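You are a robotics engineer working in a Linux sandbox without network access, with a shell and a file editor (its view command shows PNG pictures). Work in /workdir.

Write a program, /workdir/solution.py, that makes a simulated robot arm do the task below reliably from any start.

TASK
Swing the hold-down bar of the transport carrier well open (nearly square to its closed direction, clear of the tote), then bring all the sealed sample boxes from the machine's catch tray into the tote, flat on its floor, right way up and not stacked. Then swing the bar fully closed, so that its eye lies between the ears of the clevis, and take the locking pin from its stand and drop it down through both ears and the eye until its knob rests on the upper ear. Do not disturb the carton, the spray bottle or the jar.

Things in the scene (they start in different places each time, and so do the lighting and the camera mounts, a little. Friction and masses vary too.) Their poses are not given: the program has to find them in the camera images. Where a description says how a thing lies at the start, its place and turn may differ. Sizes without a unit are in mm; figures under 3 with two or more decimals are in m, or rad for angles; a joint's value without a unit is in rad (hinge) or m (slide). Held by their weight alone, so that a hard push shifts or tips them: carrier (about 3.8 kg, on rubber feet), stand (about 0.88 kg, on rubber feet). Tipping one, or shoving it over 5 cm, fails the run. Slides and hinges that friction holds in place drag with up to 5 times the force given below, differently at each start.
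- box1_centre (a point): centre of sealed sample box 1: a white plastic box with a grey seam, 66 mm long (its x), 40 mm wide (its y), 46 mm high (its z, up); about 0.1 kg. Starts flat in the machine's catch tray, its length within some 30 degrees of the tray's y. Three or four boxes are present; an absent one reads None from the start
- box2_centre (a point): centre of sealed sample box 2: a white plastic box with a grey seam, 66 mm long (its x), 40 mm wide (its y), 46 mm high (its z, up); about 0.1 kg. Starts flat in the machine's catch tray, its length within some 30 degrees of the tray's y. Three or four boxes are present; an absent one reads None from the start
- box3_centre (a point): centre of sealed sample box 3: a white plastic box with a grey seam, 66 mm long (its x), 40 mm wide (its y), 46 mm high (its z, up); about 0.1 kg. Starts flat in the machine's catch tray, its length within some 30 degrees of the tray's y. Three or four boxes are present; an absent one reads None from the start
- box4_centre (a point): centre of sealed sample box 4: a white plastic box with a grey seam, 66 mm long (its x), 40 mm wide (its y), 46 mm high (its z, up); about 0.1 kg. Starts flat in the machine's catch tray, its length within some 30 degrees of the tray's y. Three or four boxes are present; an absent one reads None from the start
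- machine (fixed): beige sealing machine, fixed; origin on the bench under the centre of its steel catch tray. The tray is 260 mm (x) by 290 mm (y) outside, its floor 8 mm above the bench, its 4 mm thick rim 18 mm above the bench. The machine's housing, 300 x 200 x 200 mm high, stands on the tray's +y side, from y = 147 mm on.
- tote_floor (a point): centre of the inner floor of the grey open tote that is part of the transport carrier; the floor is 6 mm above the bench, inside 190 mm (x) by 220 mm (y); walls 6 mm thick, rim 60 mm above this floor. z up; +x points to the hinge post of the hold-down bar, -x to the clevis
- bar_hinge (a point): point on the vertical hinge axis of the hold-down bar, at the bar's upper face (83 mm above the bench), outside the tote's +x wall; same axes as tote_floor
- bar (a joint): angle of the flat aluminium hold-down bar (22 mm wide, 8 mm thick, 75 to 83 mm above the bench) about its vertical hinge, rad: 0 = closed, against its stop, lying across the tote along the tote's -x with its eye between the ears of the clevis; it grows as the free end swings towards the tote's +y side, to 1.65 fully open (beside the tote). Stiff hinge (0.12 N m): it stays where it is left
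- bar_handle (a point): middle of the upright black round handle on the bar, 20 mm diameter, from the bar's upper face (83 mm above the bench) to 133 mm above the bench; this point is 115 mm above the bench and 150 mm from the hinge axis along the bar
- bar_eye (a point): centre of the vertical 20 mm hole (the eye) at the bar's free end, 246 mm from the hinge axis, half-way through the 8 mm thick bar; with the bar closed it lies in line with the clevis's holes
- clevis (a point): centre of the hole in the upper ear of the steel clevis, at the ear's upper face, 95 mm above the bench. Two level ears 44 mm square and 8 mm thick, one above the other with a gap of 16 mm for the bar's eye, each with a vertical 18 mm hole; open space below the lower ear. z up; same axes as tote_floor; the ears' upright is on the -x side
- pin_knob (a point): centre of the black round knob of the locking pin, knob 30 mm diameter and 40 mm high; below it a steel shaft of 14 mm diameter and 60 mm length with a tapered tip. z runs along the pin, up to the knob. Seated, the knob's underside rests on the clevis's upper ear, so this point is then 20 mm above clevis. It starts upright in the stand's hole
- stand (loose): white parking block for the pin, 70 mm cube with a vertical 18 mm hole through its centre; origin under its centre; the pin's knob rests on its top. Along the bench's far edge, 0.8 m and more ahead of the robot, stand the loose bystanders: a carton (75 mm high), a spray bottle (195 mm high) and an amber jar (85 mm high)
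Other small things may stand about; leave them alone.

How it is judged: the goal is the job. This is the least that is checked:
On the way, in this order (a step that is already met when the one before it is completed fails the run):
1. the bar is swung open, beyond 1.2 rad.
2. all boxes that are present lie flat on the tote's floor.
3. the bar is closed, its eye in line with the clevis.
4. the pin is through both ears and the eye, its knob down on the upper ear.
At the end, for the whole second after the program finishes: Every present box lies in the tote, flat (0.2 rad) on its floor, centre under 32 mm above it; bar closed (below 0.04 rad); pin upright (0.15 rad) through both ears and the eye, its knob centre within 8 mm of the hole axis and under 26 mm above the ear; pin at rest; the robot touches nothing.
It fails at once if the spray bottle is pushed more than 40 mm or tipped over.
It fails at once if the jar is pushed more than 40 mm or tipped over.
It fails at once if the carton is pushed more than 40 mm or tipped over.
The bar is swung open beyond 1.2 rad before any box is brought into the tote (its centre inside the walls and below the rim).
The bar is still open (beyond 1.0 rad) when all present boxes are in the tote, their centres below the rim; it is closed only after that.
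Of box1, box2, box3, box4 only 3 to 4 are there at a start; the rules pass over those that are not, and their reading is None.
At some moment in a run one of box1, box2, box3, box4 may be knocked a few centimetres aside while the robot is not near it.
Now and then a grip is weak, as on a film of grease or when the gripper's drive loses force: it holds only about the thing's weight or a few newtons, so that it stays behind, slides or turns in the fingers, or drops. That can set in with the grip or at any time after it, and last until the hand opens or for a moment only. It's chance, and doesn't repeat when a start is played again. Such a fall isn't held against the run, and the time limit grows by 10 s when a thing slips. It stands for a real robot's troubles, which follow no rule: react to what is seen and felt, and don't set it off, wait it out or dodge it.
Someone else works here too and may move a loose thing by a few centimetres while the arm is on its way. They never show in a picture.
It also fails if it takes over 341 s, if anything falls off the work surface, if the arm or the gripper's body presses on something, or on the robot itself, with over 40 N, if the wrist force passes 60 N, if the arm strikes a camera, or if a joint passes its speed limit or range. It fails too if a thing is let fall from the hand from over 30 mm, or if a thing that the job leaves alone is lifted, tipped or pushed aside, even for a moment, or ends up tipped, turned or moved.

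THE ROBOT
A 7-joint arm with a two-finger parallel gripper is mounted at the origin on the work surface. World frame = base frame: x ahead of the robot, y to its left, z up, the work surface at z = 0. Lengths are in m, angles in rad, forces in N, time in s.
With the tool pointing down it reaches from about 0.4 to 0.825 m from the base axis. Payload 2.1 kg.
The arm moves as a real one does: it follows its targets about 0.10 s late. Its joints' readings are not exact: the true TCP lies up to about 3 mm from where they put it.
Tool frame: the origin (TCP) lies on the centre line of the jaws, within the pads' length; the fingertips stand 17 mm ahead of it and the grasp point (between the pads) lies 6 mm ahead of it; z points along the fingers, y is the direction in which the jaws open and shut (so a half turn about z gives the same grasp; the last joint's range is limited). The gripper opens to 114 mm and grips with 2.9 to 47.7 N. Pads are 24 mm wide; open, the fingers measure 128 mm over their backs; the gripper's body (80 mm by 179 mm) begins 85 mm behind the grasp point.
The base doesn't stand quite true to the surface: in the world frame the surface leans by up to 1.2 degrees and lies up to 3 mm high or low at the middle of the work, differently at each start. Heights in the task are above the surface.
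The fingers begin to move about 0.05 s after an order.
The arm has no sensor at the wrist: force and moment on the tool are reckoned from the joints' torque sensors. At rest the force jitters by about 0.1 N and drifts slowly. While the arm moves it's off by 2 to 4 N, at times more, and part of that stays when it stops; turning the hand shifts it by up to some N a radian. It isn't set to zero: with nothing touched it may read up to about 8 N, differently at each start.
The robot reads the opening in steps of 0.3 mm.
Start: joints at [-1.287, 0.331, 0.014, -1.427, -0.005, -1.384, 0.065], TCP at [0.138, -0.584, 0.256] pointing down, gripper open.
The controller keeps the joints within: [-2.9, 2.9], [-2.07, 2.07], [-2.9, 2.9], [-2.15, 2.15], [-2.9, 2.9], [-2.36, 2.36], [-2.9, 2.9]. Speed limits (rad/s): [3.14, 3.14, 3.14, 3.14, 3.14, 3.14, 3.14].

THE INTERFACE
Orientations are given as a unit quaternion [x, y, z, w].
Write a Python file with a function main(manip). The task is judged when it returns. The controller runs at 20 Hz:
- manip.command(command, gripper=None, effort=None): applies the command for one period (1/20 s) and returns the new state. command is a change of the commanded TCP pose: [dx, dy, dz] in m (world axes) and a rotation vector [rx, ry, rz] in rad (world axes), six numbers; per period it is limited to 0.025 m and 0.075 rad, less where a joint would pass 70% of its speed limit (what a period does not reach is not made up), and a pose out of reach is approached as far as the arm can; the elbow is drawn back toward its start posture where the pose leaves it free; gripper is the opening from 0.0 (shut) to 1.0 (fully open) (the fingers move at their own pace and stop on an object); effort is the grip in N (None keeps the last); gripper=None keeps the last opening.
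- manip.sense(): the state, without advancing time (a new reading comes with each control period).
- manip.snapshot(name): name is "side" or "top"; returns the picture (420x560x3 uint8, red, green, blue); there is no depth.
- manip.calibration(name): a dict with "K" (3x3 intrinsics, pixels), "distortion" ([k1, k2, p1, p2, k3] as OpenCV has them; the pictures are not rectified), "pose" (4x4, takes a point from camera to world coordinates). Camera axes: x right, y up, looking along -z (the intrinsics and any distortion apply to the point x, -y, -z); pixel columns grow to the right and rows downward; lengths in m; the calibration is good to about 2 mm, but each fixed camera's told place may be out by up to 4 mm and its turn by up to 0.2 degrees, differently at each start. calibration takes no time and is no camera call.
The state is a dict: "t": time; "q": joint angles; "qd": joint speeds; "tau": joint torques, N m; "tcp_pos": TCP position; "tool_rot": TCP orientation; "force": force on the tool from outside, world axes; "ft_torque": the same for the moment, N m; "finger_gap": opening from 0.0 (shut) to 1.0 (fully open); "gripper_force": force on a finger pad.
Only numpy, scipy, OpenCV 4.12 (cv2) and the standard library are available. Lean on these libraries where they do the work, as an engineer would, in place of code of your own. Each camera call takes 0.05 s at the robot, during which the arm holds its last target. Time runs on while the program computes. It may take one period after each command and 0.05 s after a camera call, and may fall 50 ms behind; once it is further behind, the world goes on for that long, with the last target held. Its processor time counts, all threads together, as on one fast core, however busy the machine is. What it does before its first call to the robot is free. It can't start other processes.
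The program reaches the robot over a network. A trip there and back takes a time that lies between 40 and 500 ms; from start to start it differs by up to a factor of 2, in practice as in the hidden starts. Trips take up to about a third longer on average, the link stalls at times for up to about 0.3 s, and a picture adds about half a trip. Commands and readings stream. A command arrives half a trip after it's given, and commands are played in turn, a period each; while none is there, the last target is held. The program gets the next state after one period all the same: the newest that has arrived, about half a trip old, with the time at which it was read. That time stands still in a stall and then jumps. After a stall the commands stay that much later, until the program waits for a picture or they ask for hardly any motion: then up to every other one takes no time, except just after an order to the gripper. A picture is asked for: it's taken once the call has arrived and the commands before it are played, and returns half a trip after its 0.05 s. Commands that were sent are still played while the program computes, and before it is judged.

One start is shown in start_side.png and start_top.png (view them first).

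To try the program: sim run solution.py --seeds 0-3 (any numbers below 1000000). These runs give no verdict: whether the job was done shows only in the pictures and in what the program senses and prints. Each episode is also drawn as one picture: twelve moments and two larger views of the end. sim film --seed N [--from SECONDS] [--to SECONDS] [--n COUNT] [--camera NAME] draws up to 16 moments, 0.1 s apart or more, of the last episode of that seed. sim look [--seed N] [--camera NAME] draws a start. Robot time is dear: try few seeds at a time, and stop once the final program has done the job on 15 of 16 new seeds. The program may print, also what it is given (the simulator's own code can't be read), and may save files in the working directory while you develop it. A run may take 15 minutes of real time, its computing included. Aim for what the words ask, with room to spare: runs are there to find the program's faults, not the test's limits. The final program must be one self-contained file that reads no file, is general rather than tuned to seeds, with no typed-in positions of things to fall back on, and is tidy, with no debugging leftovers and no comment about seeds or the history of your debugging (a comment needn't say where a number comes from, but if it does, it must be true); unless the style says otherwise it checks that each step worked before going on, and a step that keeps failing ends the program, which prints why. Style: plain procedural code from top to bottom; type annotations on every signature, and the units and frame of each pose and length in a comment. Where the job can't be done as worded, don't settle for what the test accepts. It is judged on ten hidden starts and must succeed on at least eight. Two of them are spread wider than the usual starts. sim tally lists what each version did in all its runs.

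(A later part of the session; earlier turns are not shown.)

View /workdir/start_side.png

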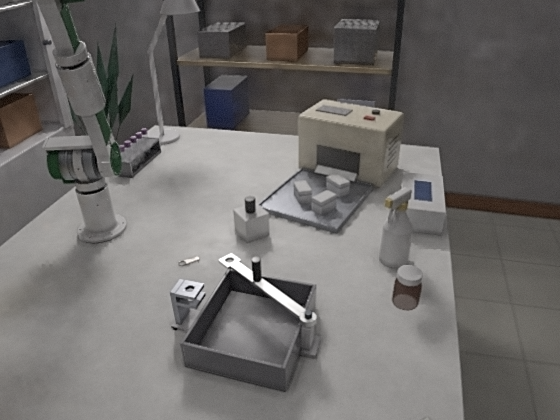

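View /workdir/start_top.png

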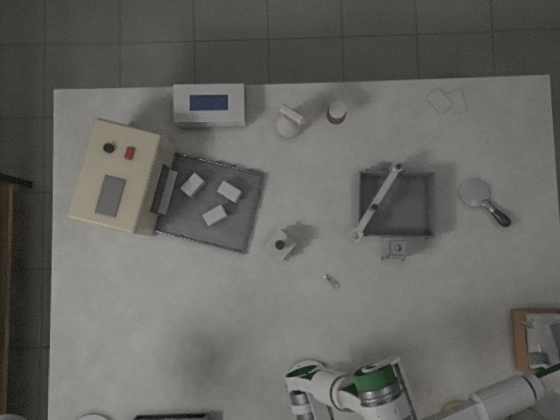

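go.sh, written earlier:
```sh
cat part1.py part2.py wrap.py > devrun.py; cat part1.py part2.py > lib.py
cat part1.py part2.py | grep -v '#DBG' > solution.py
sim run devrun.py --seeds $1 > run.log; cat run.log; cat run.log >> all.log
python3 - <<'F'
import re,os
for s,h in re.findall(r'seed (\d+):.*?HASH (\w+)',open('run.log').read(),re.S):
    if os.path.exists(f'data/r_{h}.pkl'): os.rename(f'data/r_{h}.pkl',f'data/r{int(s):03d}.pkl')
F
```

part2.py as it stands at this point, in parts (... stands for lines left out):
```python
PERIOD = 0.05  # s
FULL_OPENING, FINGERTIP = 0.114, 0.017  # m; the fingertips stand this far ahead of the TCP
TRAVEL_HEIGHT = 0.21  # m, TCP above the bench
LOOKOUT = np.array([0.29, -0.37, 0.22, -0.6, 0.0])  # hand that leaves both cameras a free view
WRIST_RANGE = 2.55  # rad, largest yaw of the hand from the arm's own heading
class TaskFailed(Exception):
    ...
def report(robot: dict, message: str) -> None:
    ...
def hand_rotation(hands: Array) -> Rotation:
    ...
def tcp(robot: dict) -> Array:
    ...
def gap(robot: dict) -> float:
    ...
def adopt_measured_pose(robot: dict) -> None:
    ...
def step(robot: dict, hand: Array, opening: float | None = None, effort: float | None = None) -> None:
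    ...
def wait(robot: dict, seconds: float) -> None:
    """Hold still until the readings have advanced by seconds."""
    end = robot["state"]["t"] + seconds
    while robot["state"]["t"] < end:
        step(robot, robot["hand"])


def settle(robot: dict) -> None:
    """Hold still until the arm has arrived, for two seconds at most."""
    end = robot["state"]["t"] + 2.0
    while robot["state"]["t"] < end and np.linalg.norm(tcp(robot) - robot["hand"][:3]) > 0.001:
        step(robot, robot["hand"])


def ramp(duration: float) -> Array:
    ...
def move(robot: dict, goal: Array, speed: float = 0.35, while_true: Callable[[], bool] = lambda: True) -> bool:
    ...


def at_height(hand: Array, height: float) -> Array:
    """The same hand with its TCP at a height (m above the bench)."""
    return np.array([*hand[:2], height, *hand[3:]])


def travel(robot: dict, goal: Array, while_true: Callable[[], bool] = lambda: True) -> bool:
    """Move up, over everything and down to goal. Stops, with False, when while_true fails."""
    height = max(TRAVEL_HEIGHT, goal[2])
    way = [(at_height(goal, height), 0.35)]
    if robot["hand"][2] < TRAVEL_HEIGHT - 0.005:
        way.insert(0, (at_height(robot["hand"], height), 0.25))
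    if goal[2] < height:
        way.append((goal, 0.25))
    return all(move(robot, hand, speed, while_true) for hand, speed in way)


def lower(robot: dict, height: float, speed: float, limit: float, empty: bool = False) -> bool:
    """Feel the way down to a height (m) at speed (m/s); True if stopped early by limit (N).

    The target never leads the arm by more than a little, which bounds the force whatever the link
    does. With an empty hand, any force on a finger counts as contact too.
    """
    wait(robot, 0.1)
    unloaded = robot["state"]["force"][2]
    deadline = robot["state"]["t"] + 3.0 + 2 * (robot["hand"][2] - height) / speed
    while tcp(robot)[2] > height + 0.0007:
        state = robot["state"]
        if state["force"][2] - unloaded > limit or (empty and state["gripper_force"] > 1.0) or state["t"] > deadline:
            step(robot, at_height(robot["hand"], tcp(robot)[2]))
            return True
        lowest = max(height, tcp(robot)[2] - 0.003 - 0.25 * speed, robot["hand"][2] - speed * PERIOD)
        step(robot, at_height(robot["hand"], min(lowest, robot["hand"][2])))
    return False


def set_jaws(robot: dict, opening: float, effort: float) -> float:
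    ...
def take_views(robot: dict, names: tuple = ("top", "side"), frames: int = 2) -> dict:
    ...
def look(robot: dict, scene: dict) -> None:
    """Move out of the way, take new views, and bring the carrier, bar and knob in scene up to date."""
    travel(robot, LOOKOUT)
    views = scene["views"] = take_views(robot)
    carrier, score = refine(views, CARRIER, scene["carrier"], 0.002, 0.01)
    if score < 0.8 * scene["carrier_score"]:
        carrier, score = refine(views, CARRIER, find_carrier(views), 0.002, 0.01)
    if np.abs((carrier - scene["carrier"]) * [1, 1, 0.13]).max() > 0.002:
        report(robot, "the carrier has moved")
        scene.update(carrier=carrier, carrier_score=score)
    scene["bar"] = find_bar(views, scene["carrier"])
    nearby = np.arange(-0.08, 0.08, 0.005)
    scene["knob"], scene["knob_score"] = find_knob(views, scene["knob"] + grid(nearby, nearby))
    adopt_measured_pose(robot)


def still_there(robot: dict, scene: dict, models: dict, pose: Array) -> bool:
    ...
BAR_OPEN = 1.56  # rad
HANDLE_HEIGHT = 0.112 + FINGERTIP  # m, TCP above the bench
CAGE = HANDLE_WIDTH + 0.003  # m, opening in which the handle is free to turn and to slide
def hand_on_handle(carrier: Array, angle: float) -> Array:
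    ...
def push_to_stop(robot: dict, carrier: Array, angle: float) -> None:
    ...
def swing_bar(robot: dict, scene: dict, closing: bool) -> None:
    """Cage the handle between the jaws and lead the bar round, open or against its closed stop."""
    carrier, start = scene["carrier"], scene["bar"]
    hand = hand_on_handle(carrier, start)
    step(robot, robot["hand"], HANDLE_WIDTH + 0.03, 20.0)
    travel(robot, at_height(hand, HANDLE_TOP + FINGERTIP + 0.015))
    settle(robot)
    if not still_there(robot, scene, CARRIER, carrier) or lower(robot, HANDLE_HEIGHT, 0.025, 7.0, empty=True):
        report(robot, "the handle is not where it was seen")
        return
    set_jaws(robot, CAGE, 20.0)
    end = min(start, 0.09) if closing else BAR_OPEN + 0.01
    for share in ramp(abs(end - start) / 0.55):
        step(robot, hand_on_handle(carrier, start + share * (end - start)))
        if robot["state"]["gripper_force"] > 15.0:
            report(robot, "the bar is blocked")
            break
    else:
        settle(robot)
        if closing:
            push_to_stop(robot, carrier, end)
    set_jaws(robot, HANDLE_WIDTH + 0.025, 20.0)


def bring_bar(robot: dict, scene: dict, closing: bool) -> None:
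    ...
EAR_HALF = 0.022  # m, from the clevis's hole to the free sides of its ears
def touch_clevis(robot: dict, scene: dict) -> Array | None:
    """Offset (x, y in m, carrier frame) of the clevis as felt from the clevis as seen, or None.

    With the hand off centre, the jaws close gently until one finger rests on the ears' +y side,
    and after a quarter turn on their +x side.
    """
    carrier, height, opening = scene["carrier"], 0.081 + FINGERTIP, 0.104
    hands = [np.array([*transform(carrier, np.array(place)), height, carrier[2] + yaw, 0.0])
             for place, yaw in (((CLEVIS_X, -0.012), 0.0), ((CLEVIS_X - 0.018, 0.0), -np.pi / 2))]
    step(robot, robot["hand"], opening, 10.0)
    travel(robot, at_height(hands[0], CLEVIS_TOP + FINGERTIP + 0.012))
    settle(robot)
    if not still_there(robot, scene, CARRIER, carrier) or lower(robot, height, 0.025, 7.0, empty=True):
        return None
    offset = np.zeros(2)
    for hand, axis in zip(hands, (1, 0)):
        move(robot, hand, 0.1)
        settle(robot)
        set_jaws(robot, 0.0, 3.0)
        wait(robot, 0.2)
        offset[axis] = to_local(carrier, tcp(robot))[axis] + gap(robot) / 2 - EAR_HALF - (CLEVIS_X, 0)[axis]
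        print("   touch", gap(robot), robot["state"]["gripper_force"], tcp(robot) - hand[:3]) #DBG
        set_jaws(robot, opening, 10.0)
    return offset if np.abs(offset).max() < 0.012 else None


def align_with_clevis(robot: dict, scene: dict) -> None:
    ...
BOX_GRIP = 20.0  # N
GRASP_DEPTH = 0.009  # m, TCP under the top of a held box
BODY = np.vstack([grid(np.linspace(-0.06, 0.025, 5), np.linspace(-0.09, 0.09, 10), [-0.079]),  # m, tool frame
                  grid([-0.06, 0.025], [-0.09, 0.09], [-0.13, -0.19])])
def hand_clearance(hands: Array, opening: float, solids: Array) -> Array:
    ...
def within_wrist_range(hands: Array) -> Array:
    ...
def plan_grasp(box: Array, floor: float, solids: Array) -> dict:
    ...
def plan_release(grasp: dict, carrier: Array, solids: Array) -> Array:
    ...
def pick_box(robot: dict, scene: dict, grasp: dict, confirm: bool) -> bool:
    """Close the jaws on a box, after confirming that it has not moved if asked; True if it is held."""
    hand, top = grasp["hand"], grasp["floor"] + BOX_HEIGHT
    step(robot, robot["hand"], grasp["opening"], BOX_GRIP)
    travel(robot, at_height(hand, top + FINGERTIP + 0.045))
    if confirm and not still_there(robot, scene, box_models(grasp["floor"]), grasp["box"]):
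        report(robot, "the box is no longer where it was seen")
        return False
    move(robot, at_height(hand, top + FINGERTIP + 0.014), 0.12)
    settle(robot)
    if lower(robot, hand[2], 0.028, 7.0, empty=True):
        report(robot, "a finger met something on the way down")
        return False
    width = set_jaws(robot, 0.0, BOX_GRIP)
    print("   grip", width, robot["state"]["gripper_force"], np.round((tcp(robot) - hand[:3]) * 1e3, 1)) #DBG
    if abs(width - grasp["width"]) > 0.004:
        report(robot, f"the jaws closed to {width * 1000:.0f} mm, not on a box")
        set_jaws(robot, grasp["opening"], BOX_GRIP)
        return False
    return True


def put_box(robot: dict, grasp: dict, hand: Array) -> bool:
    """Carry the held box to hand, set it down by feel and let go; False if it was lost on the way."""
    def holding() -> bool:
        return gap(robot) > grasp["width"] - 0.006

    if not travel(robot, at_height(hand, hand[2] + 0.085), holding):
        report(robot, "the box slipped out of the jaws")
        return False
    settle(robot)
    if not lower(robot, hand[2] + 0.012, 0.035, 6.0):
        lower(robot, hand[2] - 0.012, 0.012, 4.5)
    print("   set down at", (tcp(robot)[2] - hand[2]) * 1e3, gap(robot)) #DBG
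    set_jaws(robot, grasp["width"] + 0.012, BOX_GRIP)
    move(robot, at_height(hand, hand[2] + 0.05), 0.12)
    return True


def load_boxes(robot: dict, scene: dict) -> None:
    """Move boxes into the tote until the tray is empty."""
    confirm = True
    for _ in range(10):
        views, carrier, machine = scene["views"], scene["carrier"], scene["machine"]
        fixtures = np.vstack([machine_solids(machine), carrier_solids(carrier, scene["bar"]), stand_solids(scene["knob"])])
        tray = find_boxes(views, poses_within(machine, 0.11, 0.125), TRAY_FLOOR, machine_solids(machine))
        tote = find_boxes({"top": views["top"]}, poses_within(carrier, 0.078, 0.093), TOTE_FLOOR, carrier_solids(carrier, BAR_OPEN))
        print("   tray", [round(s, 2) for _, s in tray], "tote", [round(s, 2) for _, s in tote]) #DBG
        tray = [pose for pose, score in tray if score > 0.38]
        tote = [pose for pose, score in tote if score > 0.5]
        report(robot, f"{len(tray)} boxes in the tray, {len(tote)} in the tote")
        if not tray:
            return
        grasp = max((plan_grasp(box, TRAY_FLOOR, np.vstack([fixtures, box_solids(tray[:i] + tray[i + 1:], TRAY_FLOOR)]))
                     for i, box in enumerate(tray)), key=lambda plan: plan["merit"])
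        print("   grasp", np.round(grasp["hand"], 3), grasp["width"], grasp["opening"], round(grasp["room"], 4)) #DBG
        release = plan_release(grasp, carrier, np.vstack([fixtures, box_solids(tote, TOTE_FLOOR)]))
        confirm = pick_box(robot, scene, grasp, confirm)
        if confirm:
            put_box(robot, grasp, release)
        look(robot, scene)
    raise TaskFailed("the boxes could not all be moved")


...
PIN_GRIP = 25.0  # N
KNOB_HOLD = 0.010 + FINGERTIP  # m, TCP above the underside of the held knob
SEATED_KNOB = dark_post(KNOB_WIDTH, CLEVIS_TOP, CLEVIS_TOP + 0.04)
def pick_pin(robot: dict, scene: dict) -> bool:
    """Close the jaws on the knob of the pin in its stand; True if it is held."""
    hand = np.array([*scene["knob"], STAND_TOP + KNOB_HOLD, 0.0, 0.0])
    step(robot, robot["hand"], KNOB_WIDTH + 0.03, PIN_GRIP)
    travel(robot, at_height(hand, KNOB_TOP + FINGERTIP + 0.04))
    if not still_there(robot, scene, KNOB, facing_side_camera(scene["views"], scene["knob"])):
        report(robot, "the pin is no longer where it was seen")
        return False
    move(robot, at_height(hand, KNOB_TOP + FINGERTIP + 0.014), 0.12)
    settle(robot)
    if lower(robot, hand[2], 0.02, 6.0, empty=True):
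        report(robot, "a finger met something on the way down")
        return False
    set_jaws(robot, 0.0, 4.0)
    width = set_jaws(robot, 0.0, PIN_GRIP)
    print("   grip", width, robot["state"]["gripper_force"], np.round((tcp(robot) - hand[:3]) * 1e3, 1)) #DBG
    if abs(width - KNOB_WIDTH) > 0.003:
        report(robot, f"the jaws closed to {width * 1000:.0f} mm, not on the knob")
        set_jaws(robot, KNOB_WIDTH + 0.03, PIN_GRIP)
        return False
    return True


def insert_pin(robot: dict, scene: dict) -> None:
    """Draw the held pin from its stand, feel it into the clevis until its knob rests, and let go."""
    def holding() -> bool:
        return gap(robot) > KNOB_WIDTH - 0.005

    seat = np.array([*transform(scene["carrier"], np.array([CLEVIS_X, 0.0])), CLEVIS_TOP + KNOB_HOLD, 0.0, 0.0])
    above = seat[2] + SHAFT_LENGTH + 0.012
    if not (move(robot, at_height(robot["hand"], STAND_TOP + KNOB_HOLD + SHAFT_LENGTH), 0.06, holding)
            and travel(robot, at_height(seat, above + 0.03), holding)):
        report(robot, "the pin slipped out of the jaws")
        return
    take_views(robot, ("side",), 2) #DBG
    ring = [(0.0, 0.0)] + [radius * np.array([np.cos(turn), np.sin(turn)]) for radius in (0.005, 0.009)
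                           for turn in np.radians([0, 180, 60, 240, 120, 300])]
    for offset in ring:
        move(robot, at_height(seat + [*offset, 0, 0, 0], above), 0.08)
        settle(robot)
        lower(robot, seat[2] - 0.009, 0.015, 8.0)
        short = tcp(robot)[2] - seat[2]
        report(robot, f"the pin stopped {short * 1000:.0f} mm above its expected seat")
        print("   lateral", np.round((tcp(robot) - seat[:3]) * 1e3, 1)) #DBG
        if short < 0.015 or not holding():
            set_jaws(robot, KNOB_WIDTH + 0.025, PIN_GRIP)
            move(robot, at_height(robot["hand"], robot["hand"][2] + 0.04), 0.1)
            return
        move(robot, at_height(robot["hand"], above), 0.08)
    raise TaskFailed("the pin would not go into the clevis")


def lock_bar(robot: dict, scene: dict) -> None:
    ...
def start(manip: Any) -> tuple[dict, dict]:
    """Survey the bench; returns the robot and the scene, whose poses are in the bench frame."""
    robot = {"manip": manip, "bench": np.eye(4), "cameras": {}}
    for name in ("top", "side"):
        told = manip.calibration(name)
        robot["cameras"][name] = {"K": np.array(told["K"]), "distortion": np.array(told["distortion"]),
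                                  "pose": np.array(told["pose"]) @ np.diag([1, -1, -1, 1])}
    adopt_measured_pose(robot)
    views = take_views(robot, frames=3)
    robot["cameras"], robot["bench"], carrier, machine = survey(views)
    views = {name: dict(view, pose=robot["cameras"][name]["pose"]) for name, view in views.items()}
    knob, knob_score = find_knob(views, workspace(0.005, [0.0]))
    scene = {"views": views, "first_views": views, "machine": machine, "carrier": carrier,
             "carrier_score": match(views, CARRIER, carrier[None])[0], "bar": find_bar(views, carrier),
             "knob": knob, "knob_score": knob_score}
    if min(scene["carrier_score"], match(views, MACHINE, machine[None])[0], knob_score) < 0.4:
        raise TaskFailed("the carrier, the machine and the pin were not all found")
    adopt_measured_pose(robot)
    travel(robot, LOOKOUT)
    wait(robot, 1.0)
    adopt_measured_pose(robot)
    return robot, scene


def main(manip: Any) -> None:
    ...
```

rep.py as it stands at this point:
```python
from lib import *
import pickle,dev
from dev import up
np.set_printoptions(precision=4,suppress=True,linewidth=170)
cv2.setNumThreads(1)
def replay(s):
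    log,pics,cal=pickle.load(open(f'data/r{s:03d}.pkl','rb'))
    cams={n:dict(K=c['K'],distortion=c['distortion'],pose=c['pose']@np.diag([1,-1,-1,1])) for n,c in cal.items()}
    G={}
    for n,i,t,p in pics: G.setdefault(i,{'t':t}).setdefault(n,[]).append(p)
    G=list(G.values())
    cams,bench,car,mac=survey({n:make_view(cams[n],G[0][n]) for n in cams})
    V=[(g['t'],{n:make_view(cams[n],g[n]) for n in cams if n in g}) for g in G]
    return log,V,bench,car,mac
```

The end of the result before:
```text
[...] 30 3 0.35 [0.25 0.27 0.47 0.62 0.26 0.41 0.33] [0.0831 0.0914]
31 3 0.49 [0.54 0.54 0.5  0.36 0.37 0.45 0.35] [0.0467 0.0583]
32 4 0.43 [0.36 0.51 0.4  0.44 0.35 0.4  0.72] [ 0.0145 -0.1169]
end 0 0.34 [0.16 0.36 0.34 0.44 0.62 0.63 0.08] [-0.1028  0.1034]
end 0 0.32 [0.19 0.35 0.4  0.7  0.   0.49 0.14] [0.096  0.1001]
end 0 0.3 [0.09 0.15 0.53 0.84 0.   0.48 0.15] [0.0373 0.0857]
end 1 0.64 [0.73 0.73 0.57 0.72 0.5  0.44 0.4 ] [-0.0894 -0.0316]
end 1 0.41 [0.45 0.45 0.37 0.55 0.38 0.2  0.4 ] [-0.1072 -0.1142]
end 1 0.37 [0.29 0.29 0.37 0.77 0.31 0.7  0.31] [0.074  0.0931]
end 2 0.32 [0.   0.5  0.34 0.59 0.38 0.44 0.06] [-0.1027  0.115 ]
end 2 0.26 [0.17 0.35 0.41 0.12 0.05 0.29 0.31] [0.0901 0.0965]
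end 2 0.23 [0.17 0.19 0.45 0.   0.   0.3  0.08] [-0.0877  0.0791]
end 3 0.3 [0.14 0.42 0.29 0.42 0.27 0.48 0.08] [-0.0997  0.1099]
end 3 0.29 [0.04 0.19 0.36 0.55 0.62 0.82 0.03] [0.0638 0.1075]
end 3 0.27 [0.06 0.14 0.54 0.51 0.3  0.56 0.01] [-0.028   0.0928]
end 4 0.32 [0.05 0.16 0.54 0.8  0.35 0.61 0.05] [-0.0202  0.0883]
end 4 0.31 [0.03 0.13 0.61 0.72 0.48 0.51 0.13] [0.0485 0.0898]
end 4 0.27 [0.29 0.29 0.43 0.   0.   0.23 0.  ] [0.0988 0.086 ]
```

```bash
cd /workdir; python3 - <<'E'
s=open('part2.py').read()
def rep(a,b,n=1):
    global s
    assert s.count(a)>=1,a
    s=s.replace(a,b)
i=s.index('def settle'); j=s.index('def ramp')
s=s[:i]+'''def come_to_rest(robot: dict) -> None:
    """Hold still until the arm has stopped, for two seconds at most."""
    wait(robot, 0.3)
    for _ in range(12):
        before = tcp(robot)
        wait(robot, 0.14)
        if np.linalg.norm(tcp(robot) - before) < 0.0004:
            return


def settle(robot: dict) -> None:
    """Let the arm, which must touch nothing, stop, and make up what its commands fell short by."""
    come_to_rest(robot)
    hand = robot["hand"]
    adopt_measured_pose(robot)
    if np.linalg.norm(robot["hand"][:3] - hand[:3]) > 0.015:
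        raise TaskFailed("the arm cannot reach where it has to go")
    print("   settle", np.round((robot["hand"]-hand)*1e3,1)) #DBG
    step(robot, hand)


'''+s[j:]
rep('''def travel(robot: dict, goal: Array, while_true: Callable[[], bool] = lambda: True) -> bool:
    """Move up, over everything and down to goal. Stops, with False, when while_true fails."""
    height = max(TRAVEL_HEIGHT, goal[2])
    way = [(at_height(goal, height), 0.35)]
    if robot["hand"][2] < TRAVEL_HEIGHT - 0.005:
        way.insert(0, (at_height(robot["hand"], height), 0.25))
    if goal[2] < height:
        way.append((goal, 0.25))
    return all(move(robot, hand, speed, while_true) for hand, speed in way)
''','''def travel(robot: dict, goal: Array, opening: float | None = None) -> None:
    """Move the empty hand up, over everything and down to goal, taking on an opening (m) up there."""
    height = max(TRAVEL_HEIGHT, goal[2])
    if robot["hand"][2] < TRAVEL_HEIGHT - 0.005:
        move(robot, at_height(robot["hand"], height), 0.25)
    step(robot, robot["hand"], opening, None if opening is None else 10.0)
    move(robot, at_height(goal, height))
    if goal[2] < height:
        move(robot, goal, 0.25)


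def carry(robot: dict, goal: Array, height: float, width: float) -> bool:
    """Take a held thing of a width (m) to goal by way of a height (m); False as soon as it is lost."""
    way = [(at_height(robot["hand"], height), 0.15), (at_height(goal, height), 0.35), (goal, 0.2)]
    return all(move(robot, hand, speed, lambda: gap(robot) > width - 0.006) for hand, speed in way)
''')
rep('''    scene["knob"], scene["knob_score"] = find_knob(views, scene["knob"] + grid(nearby, nearby))
    adopt_measured_pose(robot)
''','''    scene["knob"], scene["knob_score"] = find_knob(views, scene["knob"] + grid(nearby, nearby))
''')
rep('''    step(robot, robot["hand"], HANDLE_WIDTH + 0.03, 20.0)
    travel(robot, at_height(hand, HANDLE_TOP + FINGERTIP + 0.015))''','''    travel(robot, at_height(hand, HANDLE_TOP + FINGERTIP + 0.015), HANDLE_WIDTH + 0.03)''')
rep('''    else:
        settle(robot)
        if closing:''','''    else:
        come_to_rest(robot)
        if closing:''')
rep('''    step(robot, robot["hand"], opening, 10.0)
    travel(robot, at_height(hands[0], CLEVIS_TOP + FINGERTIP + 0.012))''','''    travel(robot, at_height(hands[0], CLEVIS_TOP + FINGERTIP + 0.012), opening)''')
rep('''        move(robot, hand, 0.1)
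        settle(robot)
        set_jaws(robot, 0.0, 3.0)
        wait(robot, 0.2)
''','''        move(robot, hand, 0.1)
        set_jaws(robot, 0.0, 3.0)
''')
rep("set_jaws(robot, opening, 10.0)","set_jaws(robot, opening, 3.0)")
rep('''    step(robot, robot["hand"], grasp["opening"], BOX_GRIP)
    travel(robot, at_height(hand, top + FINGERTIP + 0.045))
''','''    travel(robot, at_height(hand, top + FINGERTIP + 0.045), grasp["opening"])
''')
rep('''    move(robot, at_height(hand, top + FINGERTIP + 0.014), 0.12)
    settle(robot)
''','''    settle(robot)
    move(robot, at_height(hand, top + FINGERTIP + 0.014), 0.12)
''')
rep('''    def holding() -> bool:
        return gap(robot) > grasp["width"] - 0.006

    if not travel(robot, at_height(hand, hand[2] + 0.085), holding):''','''    if not carry(robot, at_height(hand, hand[2] + 0.085), 0.19, grasp["width"]):''')
rep('''    step(robot, robot["hand"], KNOB_WIDTH + 0.03, PIN_GRIP)
    travel(robot, at_height(hand, KNOB_TOP + FINGERTIP + 0.04))''','''    travel(robot, at_height(hand, KNOB_TOP + FINGERTIP + 0.04), KNOB_WIDTH + 0.03)''')
rep('''    move(robot, at_height(hand, KNOB_TOP + FINGERTIP + 0.014), 0.12)
    settle(robot)
''','''    settle(robot)
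    move(robot, at_height(hand, KNOB_TOP + FINGERTIP + 0.014), 0.12)
''')
rep("and travel(robot, at_height(seat, above + 0.03), holding)","and carry(robot, at_height(seat, above + 0.015), above + 0.015, KNOB_WIDTH)")
rep('''    travel(robot, LOOKOUT)
    wait(robot, 1.0)
    adopt_measured_pose(robot)
''','')
rep('''    wait(robot, 0.1)
    unloaded''','''    wait(robot, 0.25)
    unloaded''')
rep('''        tray = [pose for pose, score in tray if score > 0.38]
''','''        tray = [pose for pose, score in tray if score > 0.46] or [pose for pose, score in tray if score > 0.37 and not any(boxes_overlap(pose, other) for other in phantoms)][:1]
        phantoms += tray[:1] if len(tray) == 1 else []
''')
rep('''    confirm = True
''','''    confirm, phantoms = True, []
''')
open('part2.py','w').write(s)
E
cat > slips.py <<'E'
import pickle,sys,numpy as np
for s in map(int,sys.argv[1:]):
    log,_,_=pickle.load(open(f'data/r{s:03d}.pkl','rb')); g=1;e=0;t0=None;held=False
    for i,(c,gg,ee,st) in enumerate(log):
        if ee is not None: e=ee
        if gg is not None: g=gg; held=False
        if g==0 and e>10:
            if st['gripper_force']>.8*e and not held: held=True; t0=st['t']; w=st['finger_gap']; flag=False
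            elif held and not flag and (st['gripper_force']<.7*e or abs(st['finger_gap']-w)>.015):
                flag=True; print('seed',s,'anomaly %.2f s after grip'%(st['t']-t0))
                for c2,_,_,u in log[i-2:i+24:3]: print('    ',round(u['t'],2),u['tcp_pos'].round(3),round(u['gripper_force'],1),round(u['finger_gap']*114,1))
E
time bash go.sh 5-12 | grep -v -e release -e 'still' -e '  touch'; python3 slips.py 5 6 7 8 9 10 11 12
```

```text
seed 5: ran (144.88 s, 1.32 s of it while the program computed)
  peaks (forces smoothed over 0.04 s; joint_speed as a share of its limit): {'wrist_N': 15.69, 'joint_speed': 0.47}; upsets: ['box3 knocked at 65.8 s']
  printed:
    HASH c917ddaa
       settle [-3.  -1.1  3.4 -2.   6. ]
    [ 14.9 s] the bar stands at 1.57 rad
       settle [ 0.9 -0.5  0.9  0.2  2. ]
    [ 23.4 s] felt the clevis [1.2 0.5] mm from where it was seen
       tray [0.74, 0.73, 0.69] tote [0.31, 0.27, 0.26, 0.26, 0.25]
    [ 23.4 s] 3 boxes in the tray, 0 in the tote
       grasp [ 0.606  0.229  0.045 -0.182 -0.   ] 0.04 0.066 0.013
       settle [-1.2 -0.7 -1.1  0.  -2.2]
       grip 0.04048937819270741 19.766642153263092 [1.  0.4 0.8]
       settle [ 1.4  0.5  0.1 -0.4  0.8]
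       set down at 0.17485548032215165 0.04048937819270741
       tray [0.74, 0.72, 0.34] tote [0.85, 0.38]
    [ 45.7 s] 2 boxes in the tray, 1 in the tote
       grasp [ 0.507  0.164  0.045 -1.179 -0.   ] 0.04 0.066 0.013
       settle [-0.1  0.   0.9  0.1  1.5]
       grip 0.040776536903294 19.559527337551117 [-0.4 -0.2 -0.2]
       settle [ 0.1 -0.  -0.  -0.1 -0.1]
       set down at -0.5814649064747879 0.040776536903294
       tray [0.73, 0.42, 0.38, 0.35] tote [0.85, 0.78]
    [ 67.9 s] 1 boxes in the tray, 2 in the tote
       grasp [ 0.486  0.299  0.045  1.832 -0.   ] 0.04 0.066 0.013
       settle [-0.1  0.   0.   0.2 -0. ]
       grip 0.04020221948212084 19.98662531375885 [-1.  -0.8 -0.7]
       settle [-0.   0.1 -1.2 -0.1  1.1]
       set down at -1.2066755126133242 0.04020221948212084
       tray [0.38, 0.35, 0.34] tote [0.85, 0.78, 0.75]
    [ 90.8 s] 1 boxes in the tray, 3 in the tote
       grasp [ 0.58   0.332  0.045  1.601 -0.   ] 0.066 0.092 0.0127
       settle [ 0.1  0.1  1.3  0.2 -0.9]
       grip 0.0005743174211731548 0.0 [-0.1 -0.2 -0.1]
    [100.1 s] the jaws closed to 1 mm, not on a box
       tray [0.36, 0.36, 0.34] tote [0.85, 0.78, 0.75]
    [106.1 s] 0 boxes in the tray, 3 in the tote
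       settle [ 0.1 -0.2 -0.1 -0.3 -0.1]
       stop at -0.06600000000000007 [0.5 0.4 0.5 0.5 0.5 0.5 0.5 0.5 0.5 0.5 0.5 0.5 0.5 1.1 2.1 3.2 3.8 4.5]
    [120.9 s] the bar stands at 0.01 rad
       settle [-0.1  0.   0.   0.1 -0.2]
       grip 0.029577347190417474 25.000315010547638 [-0.3  0.4 -0.2]
       settle [ 0.2 -0.1 -0.8  0.  -1.1]
    [140.0 s] the pin stopped -0 mm above its expected seat
       lateral [-0.1  0.1 -0.5]
       seated 0.7582689523696899 [-0.375  0.375] 0.32746918499469757
    [143.4 s] the pin is seated
    [143.4 s] done
seed 6: ran (168.32 s, 1.57 s of it while the program computed)
  peaks (forces smoothed over 0.04 s; joint_speed as a share of its limit): {'wrist_N': 19.06, 'joint_speed': 0.37}; upsets: ['box1 knocked at 19.2 s']
  printed:
    HASH 84ee90ad
       settle [-0.9 -1.4  4.3 -1.3  8. ]
    [ 18.2 s] the bar stands at 1.56 rad
       settle [-1.1  0.  -0.7 -0.1 -1.6]
    [ 28.7 s] felt the clevis [1.4 0.5] mm from where it was seen
       tray [0.67, 0.67, 0.65, 0.62] tote [0.22, 0.22, 0.2, 0.19, 0.19, 0.19]
    [ 28.7 s] 4 boxes in the tray, 0 in the tote
       grasp [ 0.378  0.355  0.045 -0.662 -0.   ] 0.04 0.066 0.013
       settle [ 0.9 -0.3  0.6 -0.   1.6]
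       grip 0.04020221948212084 19.99926209449768 [-0.3 -0.4 -0.4]
       settle [ 0.   0.2 -1.2 -0.1 -2.3]
       set down at -3.750052687793666 0.04020221948212084
       tray [0.63, 0.62, 0.52] tote [0.82, 0.3, 0.29, 0.21]
    [ 52.5 s] 3 boxes in the tray, 1 in the tote
       grasp [ 0.465  0.346  0.045  0.869 -0.   ] 0.066 0.092 0.013
       settle [-1.1 -0.9  0.2  0.3 -0.4]
       grip 0.06633366214549938 19.968893229961395 [0.8 0.6 0.8]
       settle [ 1.2  0.9  1.1 -0.4  2.6]
       set down at -2.392287834173397 0.06633366214549938
       tray [0.67, 0.65] tote [0.82, 0.79]
    [ 75.9 s] 2 boxes in the tray, 2 in the tote
       grasp [ 0.484  0.388  0.045  2.41  -0.   ] 0.04 0.066 0.013
       settle [-0.1 -0.1 -0.   0.1  0.2]
       grip 0.04020221948212084 19.905737042427063 [-0.2 -0.1 -0.7]
       settle [ 0.1  0.1 -0.  -0.1 -0. ]
       set down at -3.7714958967926258 0.04020221948212084
       tray [0.64, 0.36] tote [0.82, 0.81, 0.8]
    [ 99.8 s] 1 boxes in the tray, 3 in the tote
       grasp [ 0.387  0.444  0.045  1.452 -0.   ] 0.066 0.092 0.0108
       settle [-1.4 -0.7 -1.   1.4 -2.3]
       grip 0.06633366214549938 19.964178800582886 [1.  0.3 0.6]
       settle [ 1.3  0.7 -0.2 -1.4 -0.1]
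       set down at -2.527453335406854 0.06633366214549938
       tray [0.34, 0.33, 0.25] tote [0.83, 0.82, 0.82, 0.81]
    [123.7 s] 0 boxes in the tray, 4 in the tote
       settle [ 0.1 -0.   1.1  0.1  2.4]
       stop at -0.07200000000000008 [1.8 1.8 1.9 2.1 2.  2.  2.  2.  2.  2.  2.  2.  2.  2.  2.1 2.1 2.6 3.1]
    [142.9 s] the bar stands at 0.01 rad
       settle [-0.1 -0.1 -0.   0.1 -0.3]
       grip 0.029577347190417474 24.99825954437256 [-0.2 -0.5 -0.2]
       settle [ 0.2  0.1 -0.6 -0.  -1.5]
    [162.2 s] the pin stopped -1 mm above its expected seat
       lateral [ 0.1 -0.  -1.4]
       seated 0.6819356083869934 [ 1.125 -1.5  ] 0.265292227268219
    [166.8 s] the pin is seated
    [166.8 s] done
seed 7: ran (141.82 s, 1.38 s of it while the program computed)
  peaks (forces smoothed over 0.04 s; joint_speed as a share of its limit): {'wrist_N': 18.06, 'joint_speed': 0.4}; upsets: ['box2 knocked at 29.2 s']
  printed:
    HASH b3383080
       settle [-1.9 -1.8  1.9 -2.7  3.6]
    [ 16.4 s] the bar stands at 1.54 rad
       settle [ 0.6 -0.4  0.7  0.4  1.2]
    [ 25.5 s] felt the clevis [1.9 1.5] mm from where it was seen
       tray [0.69, 0.67, 0.58] tote [0.27, 0.26, 0.25, 0.24, 0.23]
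    [ 25.5 s] 3 boxes in the tray, 0 in the tote
       grasp [ 0.593  0.28   0.045  0.801 -0.   ] 0.04 0.066 0.013
       settle [-0.5  0.5 -0.6 -0.3 -1. ]
       grip 0.04020221948212084 19.9970743060112 [-0.8 -0.6 -0.6]
       settle [ 0.  -0.1 -0.1 -0.2 -0.1]
       set down at -5.404259444437794 0.04020221948212084
       tray [0.68, 0.6, 0.37] tote [0.76, 0.31]
    [ 50.5 s] 2 boxes in the tray, 1 in the tote
       grasp [ 0.585  0.404  0.045  1.976 -0.   ] 0.04 0.066 0.013
       settle [-0.2 -0.1 -0.1  0.1 -0. ]
       grip 0.04020221948212084 19.920298755168915 [-0.7 -0.5 -0.6]
       settle [-0.   0.2 -1.  -0.2  1.3]
       set down at -5.885002051868114 0.04020221948212084
       tray [0.68, 0.3, 0.27] tote [0.86, 0.77]
    [ 76.5 s] 1 boxes in the tray, 2 in the tote
       grasp [ 0.452  0.328  0.045  0.265 -0.   ] 0.066 0.092 0.013
       settle [ 0.1 -0.1  1.1  0.1 -1.3]
       grip 0.06633366214549938 19.94228571653366 [-0.7 -0.6 -0.4]
       settle [ 0.1  0.1  0.1 -0.   0.2]
       set down at -4.481184275680721 0.06633366214549938
       tray [0.35, 0.29, 0.26] tote [0.86, 0.77, 0.76]
    [100.2 s] 0 boxes in the tray, 3 in the tote
       settle [ 0.4 -0.5  0.2 -0.8  0.7]
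       stop at -0.07200000000000008 [1.4 1.4 1.6 1.6 1.6 1.6 1.6 1.6 1.6 1.6 1.5 1.5 1.5 1.5 1.8 2.7 3.5 4.2]
    [116.5 s] the bar stands at 0.01 rad
       settle [-1.7  0.3 -1.3  0.8 -3.1]
       grip 0.029577347190417474 24.986964762210846 [1.3 0.3 1. ]
       settle [ 1.3  0.3  0.2 -0.   0.7]
    [136.2 s] the pin stopped -2 mm above its expected seat
       lateral [ 0.  -0.  -2.4]
       seated 0.7637605667114258 [ 1.5    -1.3125] 0.2701679542660713
    [140.3 s] the pin is seated
    [140.3 s] done
seed 8: ran (163.22 s, 1.53 s of it while the program computed)
  peaks (forces smoothed over 0.04 s; joint_speed as a share of its limit): {'wrist_N': 13.7, 'joint_speed': 0.43}; upsets: ['carrier was moved 16 mm at 3.9 s', 'box4 knocked at 15.1 s']
  printed:
    HASH 84027005
       settle [-1.2 -2.4  4.3 -2.5  7.9]
    [  6.0 s] the handle is not where it was seen
    [  8.7 s] the carrier has moved
    [  8.7 s] the bar stands at 0.15 rad
       settle [-0.4  1.3 -1.   1.8 -1.8]
    [ 23.3 s] the bar stands at 1.55 rad
       settle [ 0.4 -0.   0.4  0.   1.1]
    [ 32.6 s] felt the clevis [2.2 3. ] mm from where it was seen
       tray [0.67, 0.64, 0.57, 0.55] tote [0.26, 0.25, 0.25, 0.25, 0.24, 0.21]
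    [ 32.6 s] 4 boxes in the tray, 0 in the tote
       grasp [ 0.401  0.183  0.045  0.641 -0.   ] 0.04 0.066 0.013
       settle [ 0.5 -0.4  0.5 -0.1  0.9]
       grip 0.04020221948212084 19.841541945934296 [-0.8 -0.4 -0.4]
       settle [ 0.2 -0.   0.  -0.1  0.3]
       set down at -1.6810162174459853 0.04020221948212084
       tray [0.67, 0.58, 0.55] tote [0.85, 0.33, 0.33]
    [ 54.1 s] 3 boxes in the tray, 1 in the tote
       grasp [ 0.417  0.298  0.045  0.964 -0.   ] 0.04 0.066 0.013
       settle [-0.3  0.  -0.   0.2 -0.6]
       grip 0.04020221948212084 19.984291791915894 [-0.8 -0.7 -0.5]
       settle [-0.   0.2 -1.3 -0.2  1.3]
       set down at -2.677594223882765 0.04020221948212084
       tray [0.68, 0.54] tote [0.85, 0.78]
    [ 78.8 s] 2 boxes in the tray, 2 in the tote
       grasp [ 0.492  0.268  0.045  1.194 -0.   ] 0.04 0.066 0.013
       settle [ 0.2 -0.2  1.4 -0.1 -1. ]
       grip 0.04020221948212084 19.9841970205307 [-1.1 -0.5 -0.5]
       settle [-0.1  0.2 -1.4  0.1  1.1]
       set down at -1.7560732273072532 0.04020221948212084
       tray [0.61, 0.27, 0.25, 0.23] tote [0.85, 0.78, 0.77]
    [102.3 s] 1 boxes in the tray, 3 in the tote
       grasp [ 0.485  0.191  0.045 -1.412 -0.   ] 0.04 0.066 0.013
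       settle [-1.2 -0.8  0.5 -0.1 -0.1]
       grip 0.04020221948212084 19.833624064922333 [0.6 0.3 0.4]
       settle [ 1.4  0.7  0.8 -0.  -1. ]
       set down at -1.0843942671271423 0.04020221948212084
       tray [0.27, 0.26, 0.25] tote [0.85, 0.84, 0.8, 0.78]
    [123.9 s] 0 boxes in the tray, 4 in the tote
       settle [-0.1 -0.1 -0.  -0.3  0.2]
       stop at -0.07200000000000008 [1.4 1.3 1.5 1.5 1.5 1.5 1.5 1.5 1.6 1.6 1.6 1.6 1.6 1.9 2.5 3.  3.5 4. ]
    [139.7 s] the bar stands at 0.00 rad
       settle [-1.2  0.2 -0.9  0.5 -2.8]
       grip 0.029577347190417474 24.99997615814209 [ 1.3 -0.1  1. ]
       settle [ 1.3 -0.1  0.1 -0.2  0.9]
    [158.2 s] the pin stopped -0 mm above its expected seat
       lateral [ 0.1 -0.  -0.2]
       seated 0.7574298679828644 [ 0.375 -0.375] 0.24025613442063332
    [161.8 s] the pin is seated
    [161.8 s] done
seed 9: ran (180.34 s, 1.75 s of it while the program computed)
  peaks (forces smoothed over 0.04 s; joint_speed as a share of its limit): {'wrist_N': 18.65, 'joint_speed': 0.41}; upsets: ['carrier was moved 22 mm at 5.0 s', 'box4 knocked at 38.0 s']
  printed:
    HASH abfae697
       settle [-0.7  0.3  2.5 -1.4  4. ]
    [  6.6 s] the handle is not where it was seen
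    [  9.9 s] the carrier has moved
    [  9.9 s] the bar stands at 0.11 rad
       settle [ 0.1 -0.  -0.  -0.1  0.2]
    [ 25.4 s] the bar stands at 1.56 rad
       settle [-1.2  0.3 -0.7 -0.1 -2. ]
    [ 35.5 s] felt the clevis [-0.  -2.8] mm from where it was seen
       tray [0.66, 0.63, 0.56, 0.48, 0.36] tote [0.29, 0.29, 0.28, 0.23, 0.23]
    [ 35.5 s] 4 boxes in the tray, 0 in the tote
       grasp [ 0.445  0.272  0.045  0.148 -0.   ] 0.04 0.066 0.013
    [ 39.4 s] the box is no longer where it was seen
       tray [0.63, 0.63, 0.57, 0.48] tote [0.3, 0.29, 0.25, 0.24, 0.23]
    [ 44.1 s] 4 boxes in the tray, 0 in the tote
       grasp [ 0.404  0.375  0.045  1.177 -0.   ] 0.04 0.066 0.013
       settle [-0.4 -0.1  0.1  2.8  0.3]
       grip 0.04020221948212084 19.927052557468414 [ 1.1 -0.8  0.3]
       settle [ 1.4 -0.1 -0.4 -2.5  2.6]
       set down at 2.4142918668186852 0.04020221948212084
       tray [0.63, 0.63, 0.47, 0.36] tote [0.79, 0.35, 0.28]
    [ 67.9 s] 3 boxes in the tray, 1 in the tote
       grasp [ 0.395  0.316  0.045 -0.142 -0.   ] 0.04 0.066 0.013
       settle [-0.9 -1.1  0.2 -0.1 -2.6]
       grip 0.04020221948212084 19.94717448949814 [0.6 0.6 0.4]
       settle [ 1.2  1.1 -0.3  0.1  0. ]
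       set down at -4.017380294222571 0.04020221948212084
       tray [0.63, 0.46, 0.38, 0.29] tote [0.87, 0.8, 0.39]
    [ 91.4 s] 2 boxes in the tray, 2 in the tote
       grasp [ 0.537  0.288  0.045 -1.481 -0.   ] 0.04 0.066 0.013
       settle [-0.2 -0.1  1.2 -0.2  1.8]
       grip 0.04048937819270741 19.606365859508514 [-0.2 -0.1 -0.1]
       settle [ 0.1  0.1 -0.  -0.  -0.2]
       set down at 2.309874702376147 0.04048937819270741
       tray [0.47, 0.38, 0.29] tote [0.87, 0.85, 0.8]
    [114.2 s] 1 boxes in the tray, 3 in the tote
       grasp [ 0.487  0.439  0.045  2.043 -0.   ] 0.066 0.092 0.013
       settle [-0.1 -0.1  0.   0.  -0.1]
       grip 0.06633366214549938 8.459480702877045 [-0.2  0.  -0.7]
       settle [ 0.1  0.1 -1.  -0.1 -1.8]
       set down at 4.076521652624357 0.0660465034349128
       tray [0.38, 0.34, 0.33] tote [0.87, 0.87, 0.85, 0.83]
    [137.6 s] 0 boxes in the tray, 4 in the tote
       settle [-0.   0.   0.6  0.4  2. ]
       stop at -0.07200000000000008 [1.4 1.3 1.4 1.5 1.5 1.5 1.5 1.5 1.5 1.5 1.5 1.5 1.5 1.9 2.5 3.  3.3 3.8]
    [154.9 s] the bar stands at -0.00 rad
       settle [-0.1 -0.1  0.3 -0.3 -0.2]
       grip 0.029577347190417474 24.990576803684235 [-0.2  0.3 -0.3]
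       settle [ 0.2  0.1 -0.7  0.  -1.4]
    [174.4 s] the pin stopped 1 mm above its expected seat
       lateral [-0.1  0.   0.9]
       seated 0.7709745466709137 [ 0.1875 -2.0625] 0.26748187839984894
    [178.8 s] the pin is seated
    [178.8 s] done
seed 10: ran (145.63 s, 1.23 s of it while the program computed)
  peaks (forces smoothed over 0.04 s; joint_speed as a share of its limit): {'wrist_N': 21.61, 'joint_speed': 0.46}; upsets: ['box3 knocked at 15.7 s']
  printed:
    HASH 5c011667
       settle [-0.6 -0.4  4.4 -1.3  5.2]
    [ 18.4 s] the bar stands at 1.55 rad
       settle [-0.1 -0.  -0.1 -0.1 -0.1]
    [ 28.4 s] felt the clevis [ 1.8 -3.5] mm from where it was seen
       tray [0.68, 0.65, 0.6] tote [0.28, 0.27, 0.25, 0.23, 0.18, 0.17]
    [ 28.4 s] 3 boxes in the tray, 0 in the tote
       grasp [ 0.49   0.261  0.045 -1.248 -0.   ] 0.04 0.066 0.013
       settle [-0.1 -0.1 -0.  -0.   0.1]
       grip 0.04020221948212084 19.99522626399994 [-0.2 -0.1 -0.2]
       settle [ 0.2  0.1  0.  -0.  -0.1]
       set down at -1.0377505095029507 0.04020221948212084
       tray [0.68, 0.6] tote [0.84, 0.28]
    [ 52.1 s] 2 boxes in the tray, 1 in the tote
       grasp [ 0.509  0.375  0.045  1.28  -0.   ] 0.04 0.066 0.013
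       settle [-1.2 -0.8 -1.   0.4 -2.3]
       grip 0.04020221948212084 19.831145703792572 [0.6 0.4 0.6]
       settle [ 1.   0.8  0.  -0.4  3. ]
       set down at -1.1243508694328344 0.04020221948212084
       tray [0.67, 0.27, 0.23] tote [0.84, 0.8]
    [ 77.7 s] 1 boxes in the tray, 2 in the tote
       grasp [ 0.58   0.286  0.045  1.38  -0.   ] 0.04 0.066 0.013
       settle [-1.1 -0.5  0.   0.4 -2.5]
       grip 0.04020221948212084 19.983301162719727 [0.5 0.2 0.6]
       settle [ 1.2  0.6  0.8 -0.4  2.1]
       set down at -0.39656124683927485 0.04020221948212084
       tray [0.29, 0.25, 0.24, 0.21] tote [0.84, 0.82, 0.8]
    [101.1 s] 0 boxes in the tray, 3 in the tote
       settle [-0.1 -0.  -1.3  0.  -0.4]
       stop at -0.07200000000000008 [0.2 0.1 0.2 0.5 0.5 0.5 0.5 0.5 0.5 0.5 0.5 0.5 0.5 0.8 1.7 2.8 3.5 4. ]
    [120.1 s] the bar stands at 0.01 rad
       settle [ 0.  -0.   1.4  0.1  0. ]
       grip 0.029577347190417474 24.99924212694168 [-0.3 -0.5 -0.2]
       settle [ 0.2  0.  -0.8 -0.  -1.6]
    [139.7 s] the pin stopped -1 mm above its expected seat
       lateral [-0.  0. -1.]
       seated 0.7290593087673187 [ 0.5625 -0.5625] 0.2862848788499832
    [144.1 s] the pin is seated
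    [144.1 s] done
seed 11: ran (134.32 s, 1.23 s of it while the program computed)
  peaks (forces smoothed over 0.04 s; joint_speed as a share of its limit): {'wrist_N': 19.71, 'joint_speed': 0.46}; upsets: ['box3 knocked at 22.5 s']
  printed:
    HASH d63053a7
       settle [-2.7  0.   2.5 -3.8  1.9]
    [ 15.7 s] the bar stands at 1.54 rad
       settle [ 0.   0.8 -0.1  1.3 -0.4]
    [ 25.0 s] felt the clevis [3.  1.1] mm from where it was seen
       tray [0.65, 0.63, 0.61, 0.38] tote [0.31, 0.3, 0.27, 0.27]
    [ 25.0 s] 3 boxes in the tray, 0 in the tote
       grasp [ 0.451  0.303  0.045 -0.421 -0.   ] 0.04 0.066 0.013
       settle [ 0.3 -0.3  0.2 -0.2  0.5]
       grip 0.04020221948212084 19.988684356212616 [-0.8 -0.5 -0.5]
       settle [-0.   0.  -0.2  0.1 -0.2]
       set down at 1.952141414512866 0.04020221948212084
       tray [0.64, 0.6, 0.37] tote [0.8, 0.36]
    [ 48.2 s] 2 boxes in the tray, 1 in the tote
       grasp [ 0.34   0.298  0.045 -0.099 -0.   ] 0.04 0.066 0.013
       settle [-0.1 -0.1  0.1  0.   0.3]
       grip 0.04020221948212084 19.998583495616913 [-1.  -1.  -0.6]
       settle [ 0.1  0.   0.  -0.1 -0.2]
       set down at 1.5655408366357788 0.04020221948212084
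       tray [0.6, 0.38] tote [0.87, 0.8]
    [ 69.3 s] 1 boxes in the tray, 2 in the tote
       grasp [ 0.387  0.396  0.045  1.514 -0.   ] 0.04 0.066 0.013
       settle [-0.2 -0.1 -0.1  0.1 -0.1]
       grip 0.04020221948212084 19.88375723361969 [-0.8 -0.9 -0.6]
       settle [ 0.2  0.1  0.1 -0.1  0.3]
       set down at 1.8073231131930934 0.04020221948212084
       tray [0.36, 0.28, 0.27, 0.23] tote [0.88, 0.87, 0.81]
    [ 92.8 s] 0 boxes in the tray, 3 in the tote
       settle [ 0.1  0.  -1.5  0.1 -0.1]
       stop at -0.07200000000000008 [1.5 1.3 1.5 1.6 1.6 1.6 1.7 1.7 1.7 1.7 1.7 1.7 1.7 2.  2.7 3.3 4.  4.6]
    [109.2 s] the bar stands at -0.00 rad
       settle [-0.  -0.2  1.5 -0.4  0.2]
       grip 0.029577347190417474 24.999863505363464 [-0.6  0.5 -0.3]
       settle [-0.   0.2 -0.6  0.3 -1.4]
    [129.0 s] the pin stopped -0 mm above its expected seat
       lateral [ 0.2 -0.3 -0.3]
       seated 0.7455503046512604 [ 1.125 -1.125] 0.2696961462497711
    [132.9 s] the pin is seated
    [132.9 s] done
seed 12: ran (151.59 s, 1.42 s of it while the program computed)
  peaks (forces smoothed over 0.04 s; joint_speed as a share of its limit): {'wrist_N': 26.69, 'joint_speed': 0.42}; upsets: ['box1 knocked at 14.7 s']
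  printed:
    HASH 138ab0e8
       settle [-2.4  0.1  2.4 -1.2  3.9]
    [ 14.7 s] the bar stands at 1.54 rad
       settle [-0.8  0.2 -0.5 -0.5 -1.1]
    [ 23.6 s] felt the clevis [ 3.8 -3.3] mm from where it was seen
       tray [0.64, 0.61, 0.61, 0.34] tote [0.34, 0.25, 0.25, 0.24]
    [ 23.6 s] 3 boxes in the tray, 0 in the tote
       grasp [ 0.491  0.391  0.045  0.833 -0.   ] 0.04 0.066 0.013
       settle [ 0.5 -0.6  0.4 -0.1  0.9]
       grip 0.04020221948212084 19.952732026576996 [-0.8 -0.6 -0.5]
       settle [-0.   0.2 -1.2 -0.1  1.3]
       set down at 1.758493597309764 0.04020221948212084
       tray [0.7, 0.6, 0.31] tote [0.77, 0.34]
    [ 48.5 s] 2 boxes in the tray, 1 in the tote
       grasp [ 0.507  0.275  0.045  1.284 -0.   ] 0.04 0.066 0.013
       settle [ 0.  -0.2  1.2  0.1 -1.2]
       grip 0.04020221948212084 19.897768199443817 [-1.3 -0.8 -0.5]
       settle [ 0.1  0.  -0.  -0.1  0.3]
       set down at 1.0614298262644066 0.04020221948212084
       tray [0.7, 0.37, 0.31] tote [0.87, 0.77]
    [ 71.1 s] 1 boxes in the tray, 2 in the tote
       grasp [ 0.624  0.381  0.045  1.698 -0.   ] 0.04 0.066 0.01
       settle [-0.2 -0.1 -0.1  0.1 -0.3]
       grip 0.04020221948212084 19.938265085220337 [-0.6 -0.3 -0.4]
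    [ 80.4 s] the box slipped out of the jaws
       tray [0.7, 0.37, 0.31] tote [0.87, 0.77]
    [ 85.6 s] 1 boxes in the tray, 2 in the tote
       grasp [ 0.624  0.381  0.045  1.708 -0.   ] 0.04 0.066 0.01
       settle [-1.  -0.4 -0.9  0.5 -1.1]
       grip 0.04020221948212084 19.94009703397751 [0.9 0.4 0.5]
       settle [ 1.   0.6 -0.5 -0.5  2.1]
       set down at 1.9119963299498512 0.04020221948212084
       tray [0.35, 0.29, 0.28] tote [0.87, 0.81, 0.78]
    [110.8 s] 0 boxes in the tray, 3 in the tote
       settle [ 0.1 -0.1  1.4  0.  -0.8]
       stop at -0.07200000000000008 [1.5 1.5 1.6 1.6 1.5 1.5 1.6 1.6 1.6 1.6 1.6 1.5 1.5 2.  2.8 3.3 3.9 4.5]
    [126.3 s] the bar stands at 0.00 rad
       settle [-0.1  0.1  0.   0.3 -0.1]
       grip 0.029577347190417474 24.99901682138443 [-0.5  0.3 -0.3]
       settle [ 0.  -0.1 -0.8 -0.2 -1.7]
    [146.6 s] the pin stopped -8 mm above its expected seat
       lateral [ 0.  -0.  -7.5]
       seated 0.7825701832771301 [-0.1875  0.375 ] 0.28532394021749496
    [150.1 s] the pin is seated
    [150.1 s] done
seed 5 drawn, picture: /workdir/pics/film_52_5.png
seed 6 drawn, picture: /workdir/pics/film_52_6.png
seed 7 drawn, picture: /workdir/pics/film_52_7.png
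seed 8 drawn, picture: /workdir/pics/film_52_8.png
seed 9 drawn, picture: /workdir/pics/film_52_9.png
seed 10 drawn, picture: /workdir/pics/film_52_10.png
seed 11 drawn, picture: /workdir/pics/film_52_11.png
seed 12 drawn, picture: /workdir/pics/film_52_12.png
8 run
seed 9 anomaly 0.21 s after grip
     123.28 [0.488 0.436 0.043] 19.8 66.6
     123.42 [0.487 0.436 0.043] 8.5 66.3
     123.58 [0.488 0.436 0.044] 8.3 66.3
     123.72 [0.488 0.436 0.044] 8.3 66.3
     123.88 [0.487 0.435 0.047] 20.0 66.0
     124.03 [0.487 0.435 0.067] 20.0 66.0
     124.17 [0.488 0.436 0.09 ] 20.0 66.0
     124.33 [0.488 0.436 0.112] 20.0 66.0
     124.47 [0.488 0.436 0.134] 20.0 66.0
seed 12 anomaly 0.24 s after grip
     79.78 [0.627 0.378 0.043] 19.9 40.2
     79.93 [0.627 0.378 0.043] 7.7 40.2
     80.08 [0.627 0.378 0.043] 7.4 40.2
     80.23 [0.626 0.377 0.049] 7.4 40.2
     80.38 [0.627 0.378 0.07 ] 1.7 39.1
     80.53 [0.628 0.378 0.095] 0.0 4.0
     80.68 [0.628 0.379 0.111] 0.0 0.6
     80.83 [0.626 0.378 0.124] 0.0 0.6
     80.98 [0.627 0.377 0.158] 0.0 0.6

real	12m55.003s
user	0m0.108s
sys	0m0.088s
```

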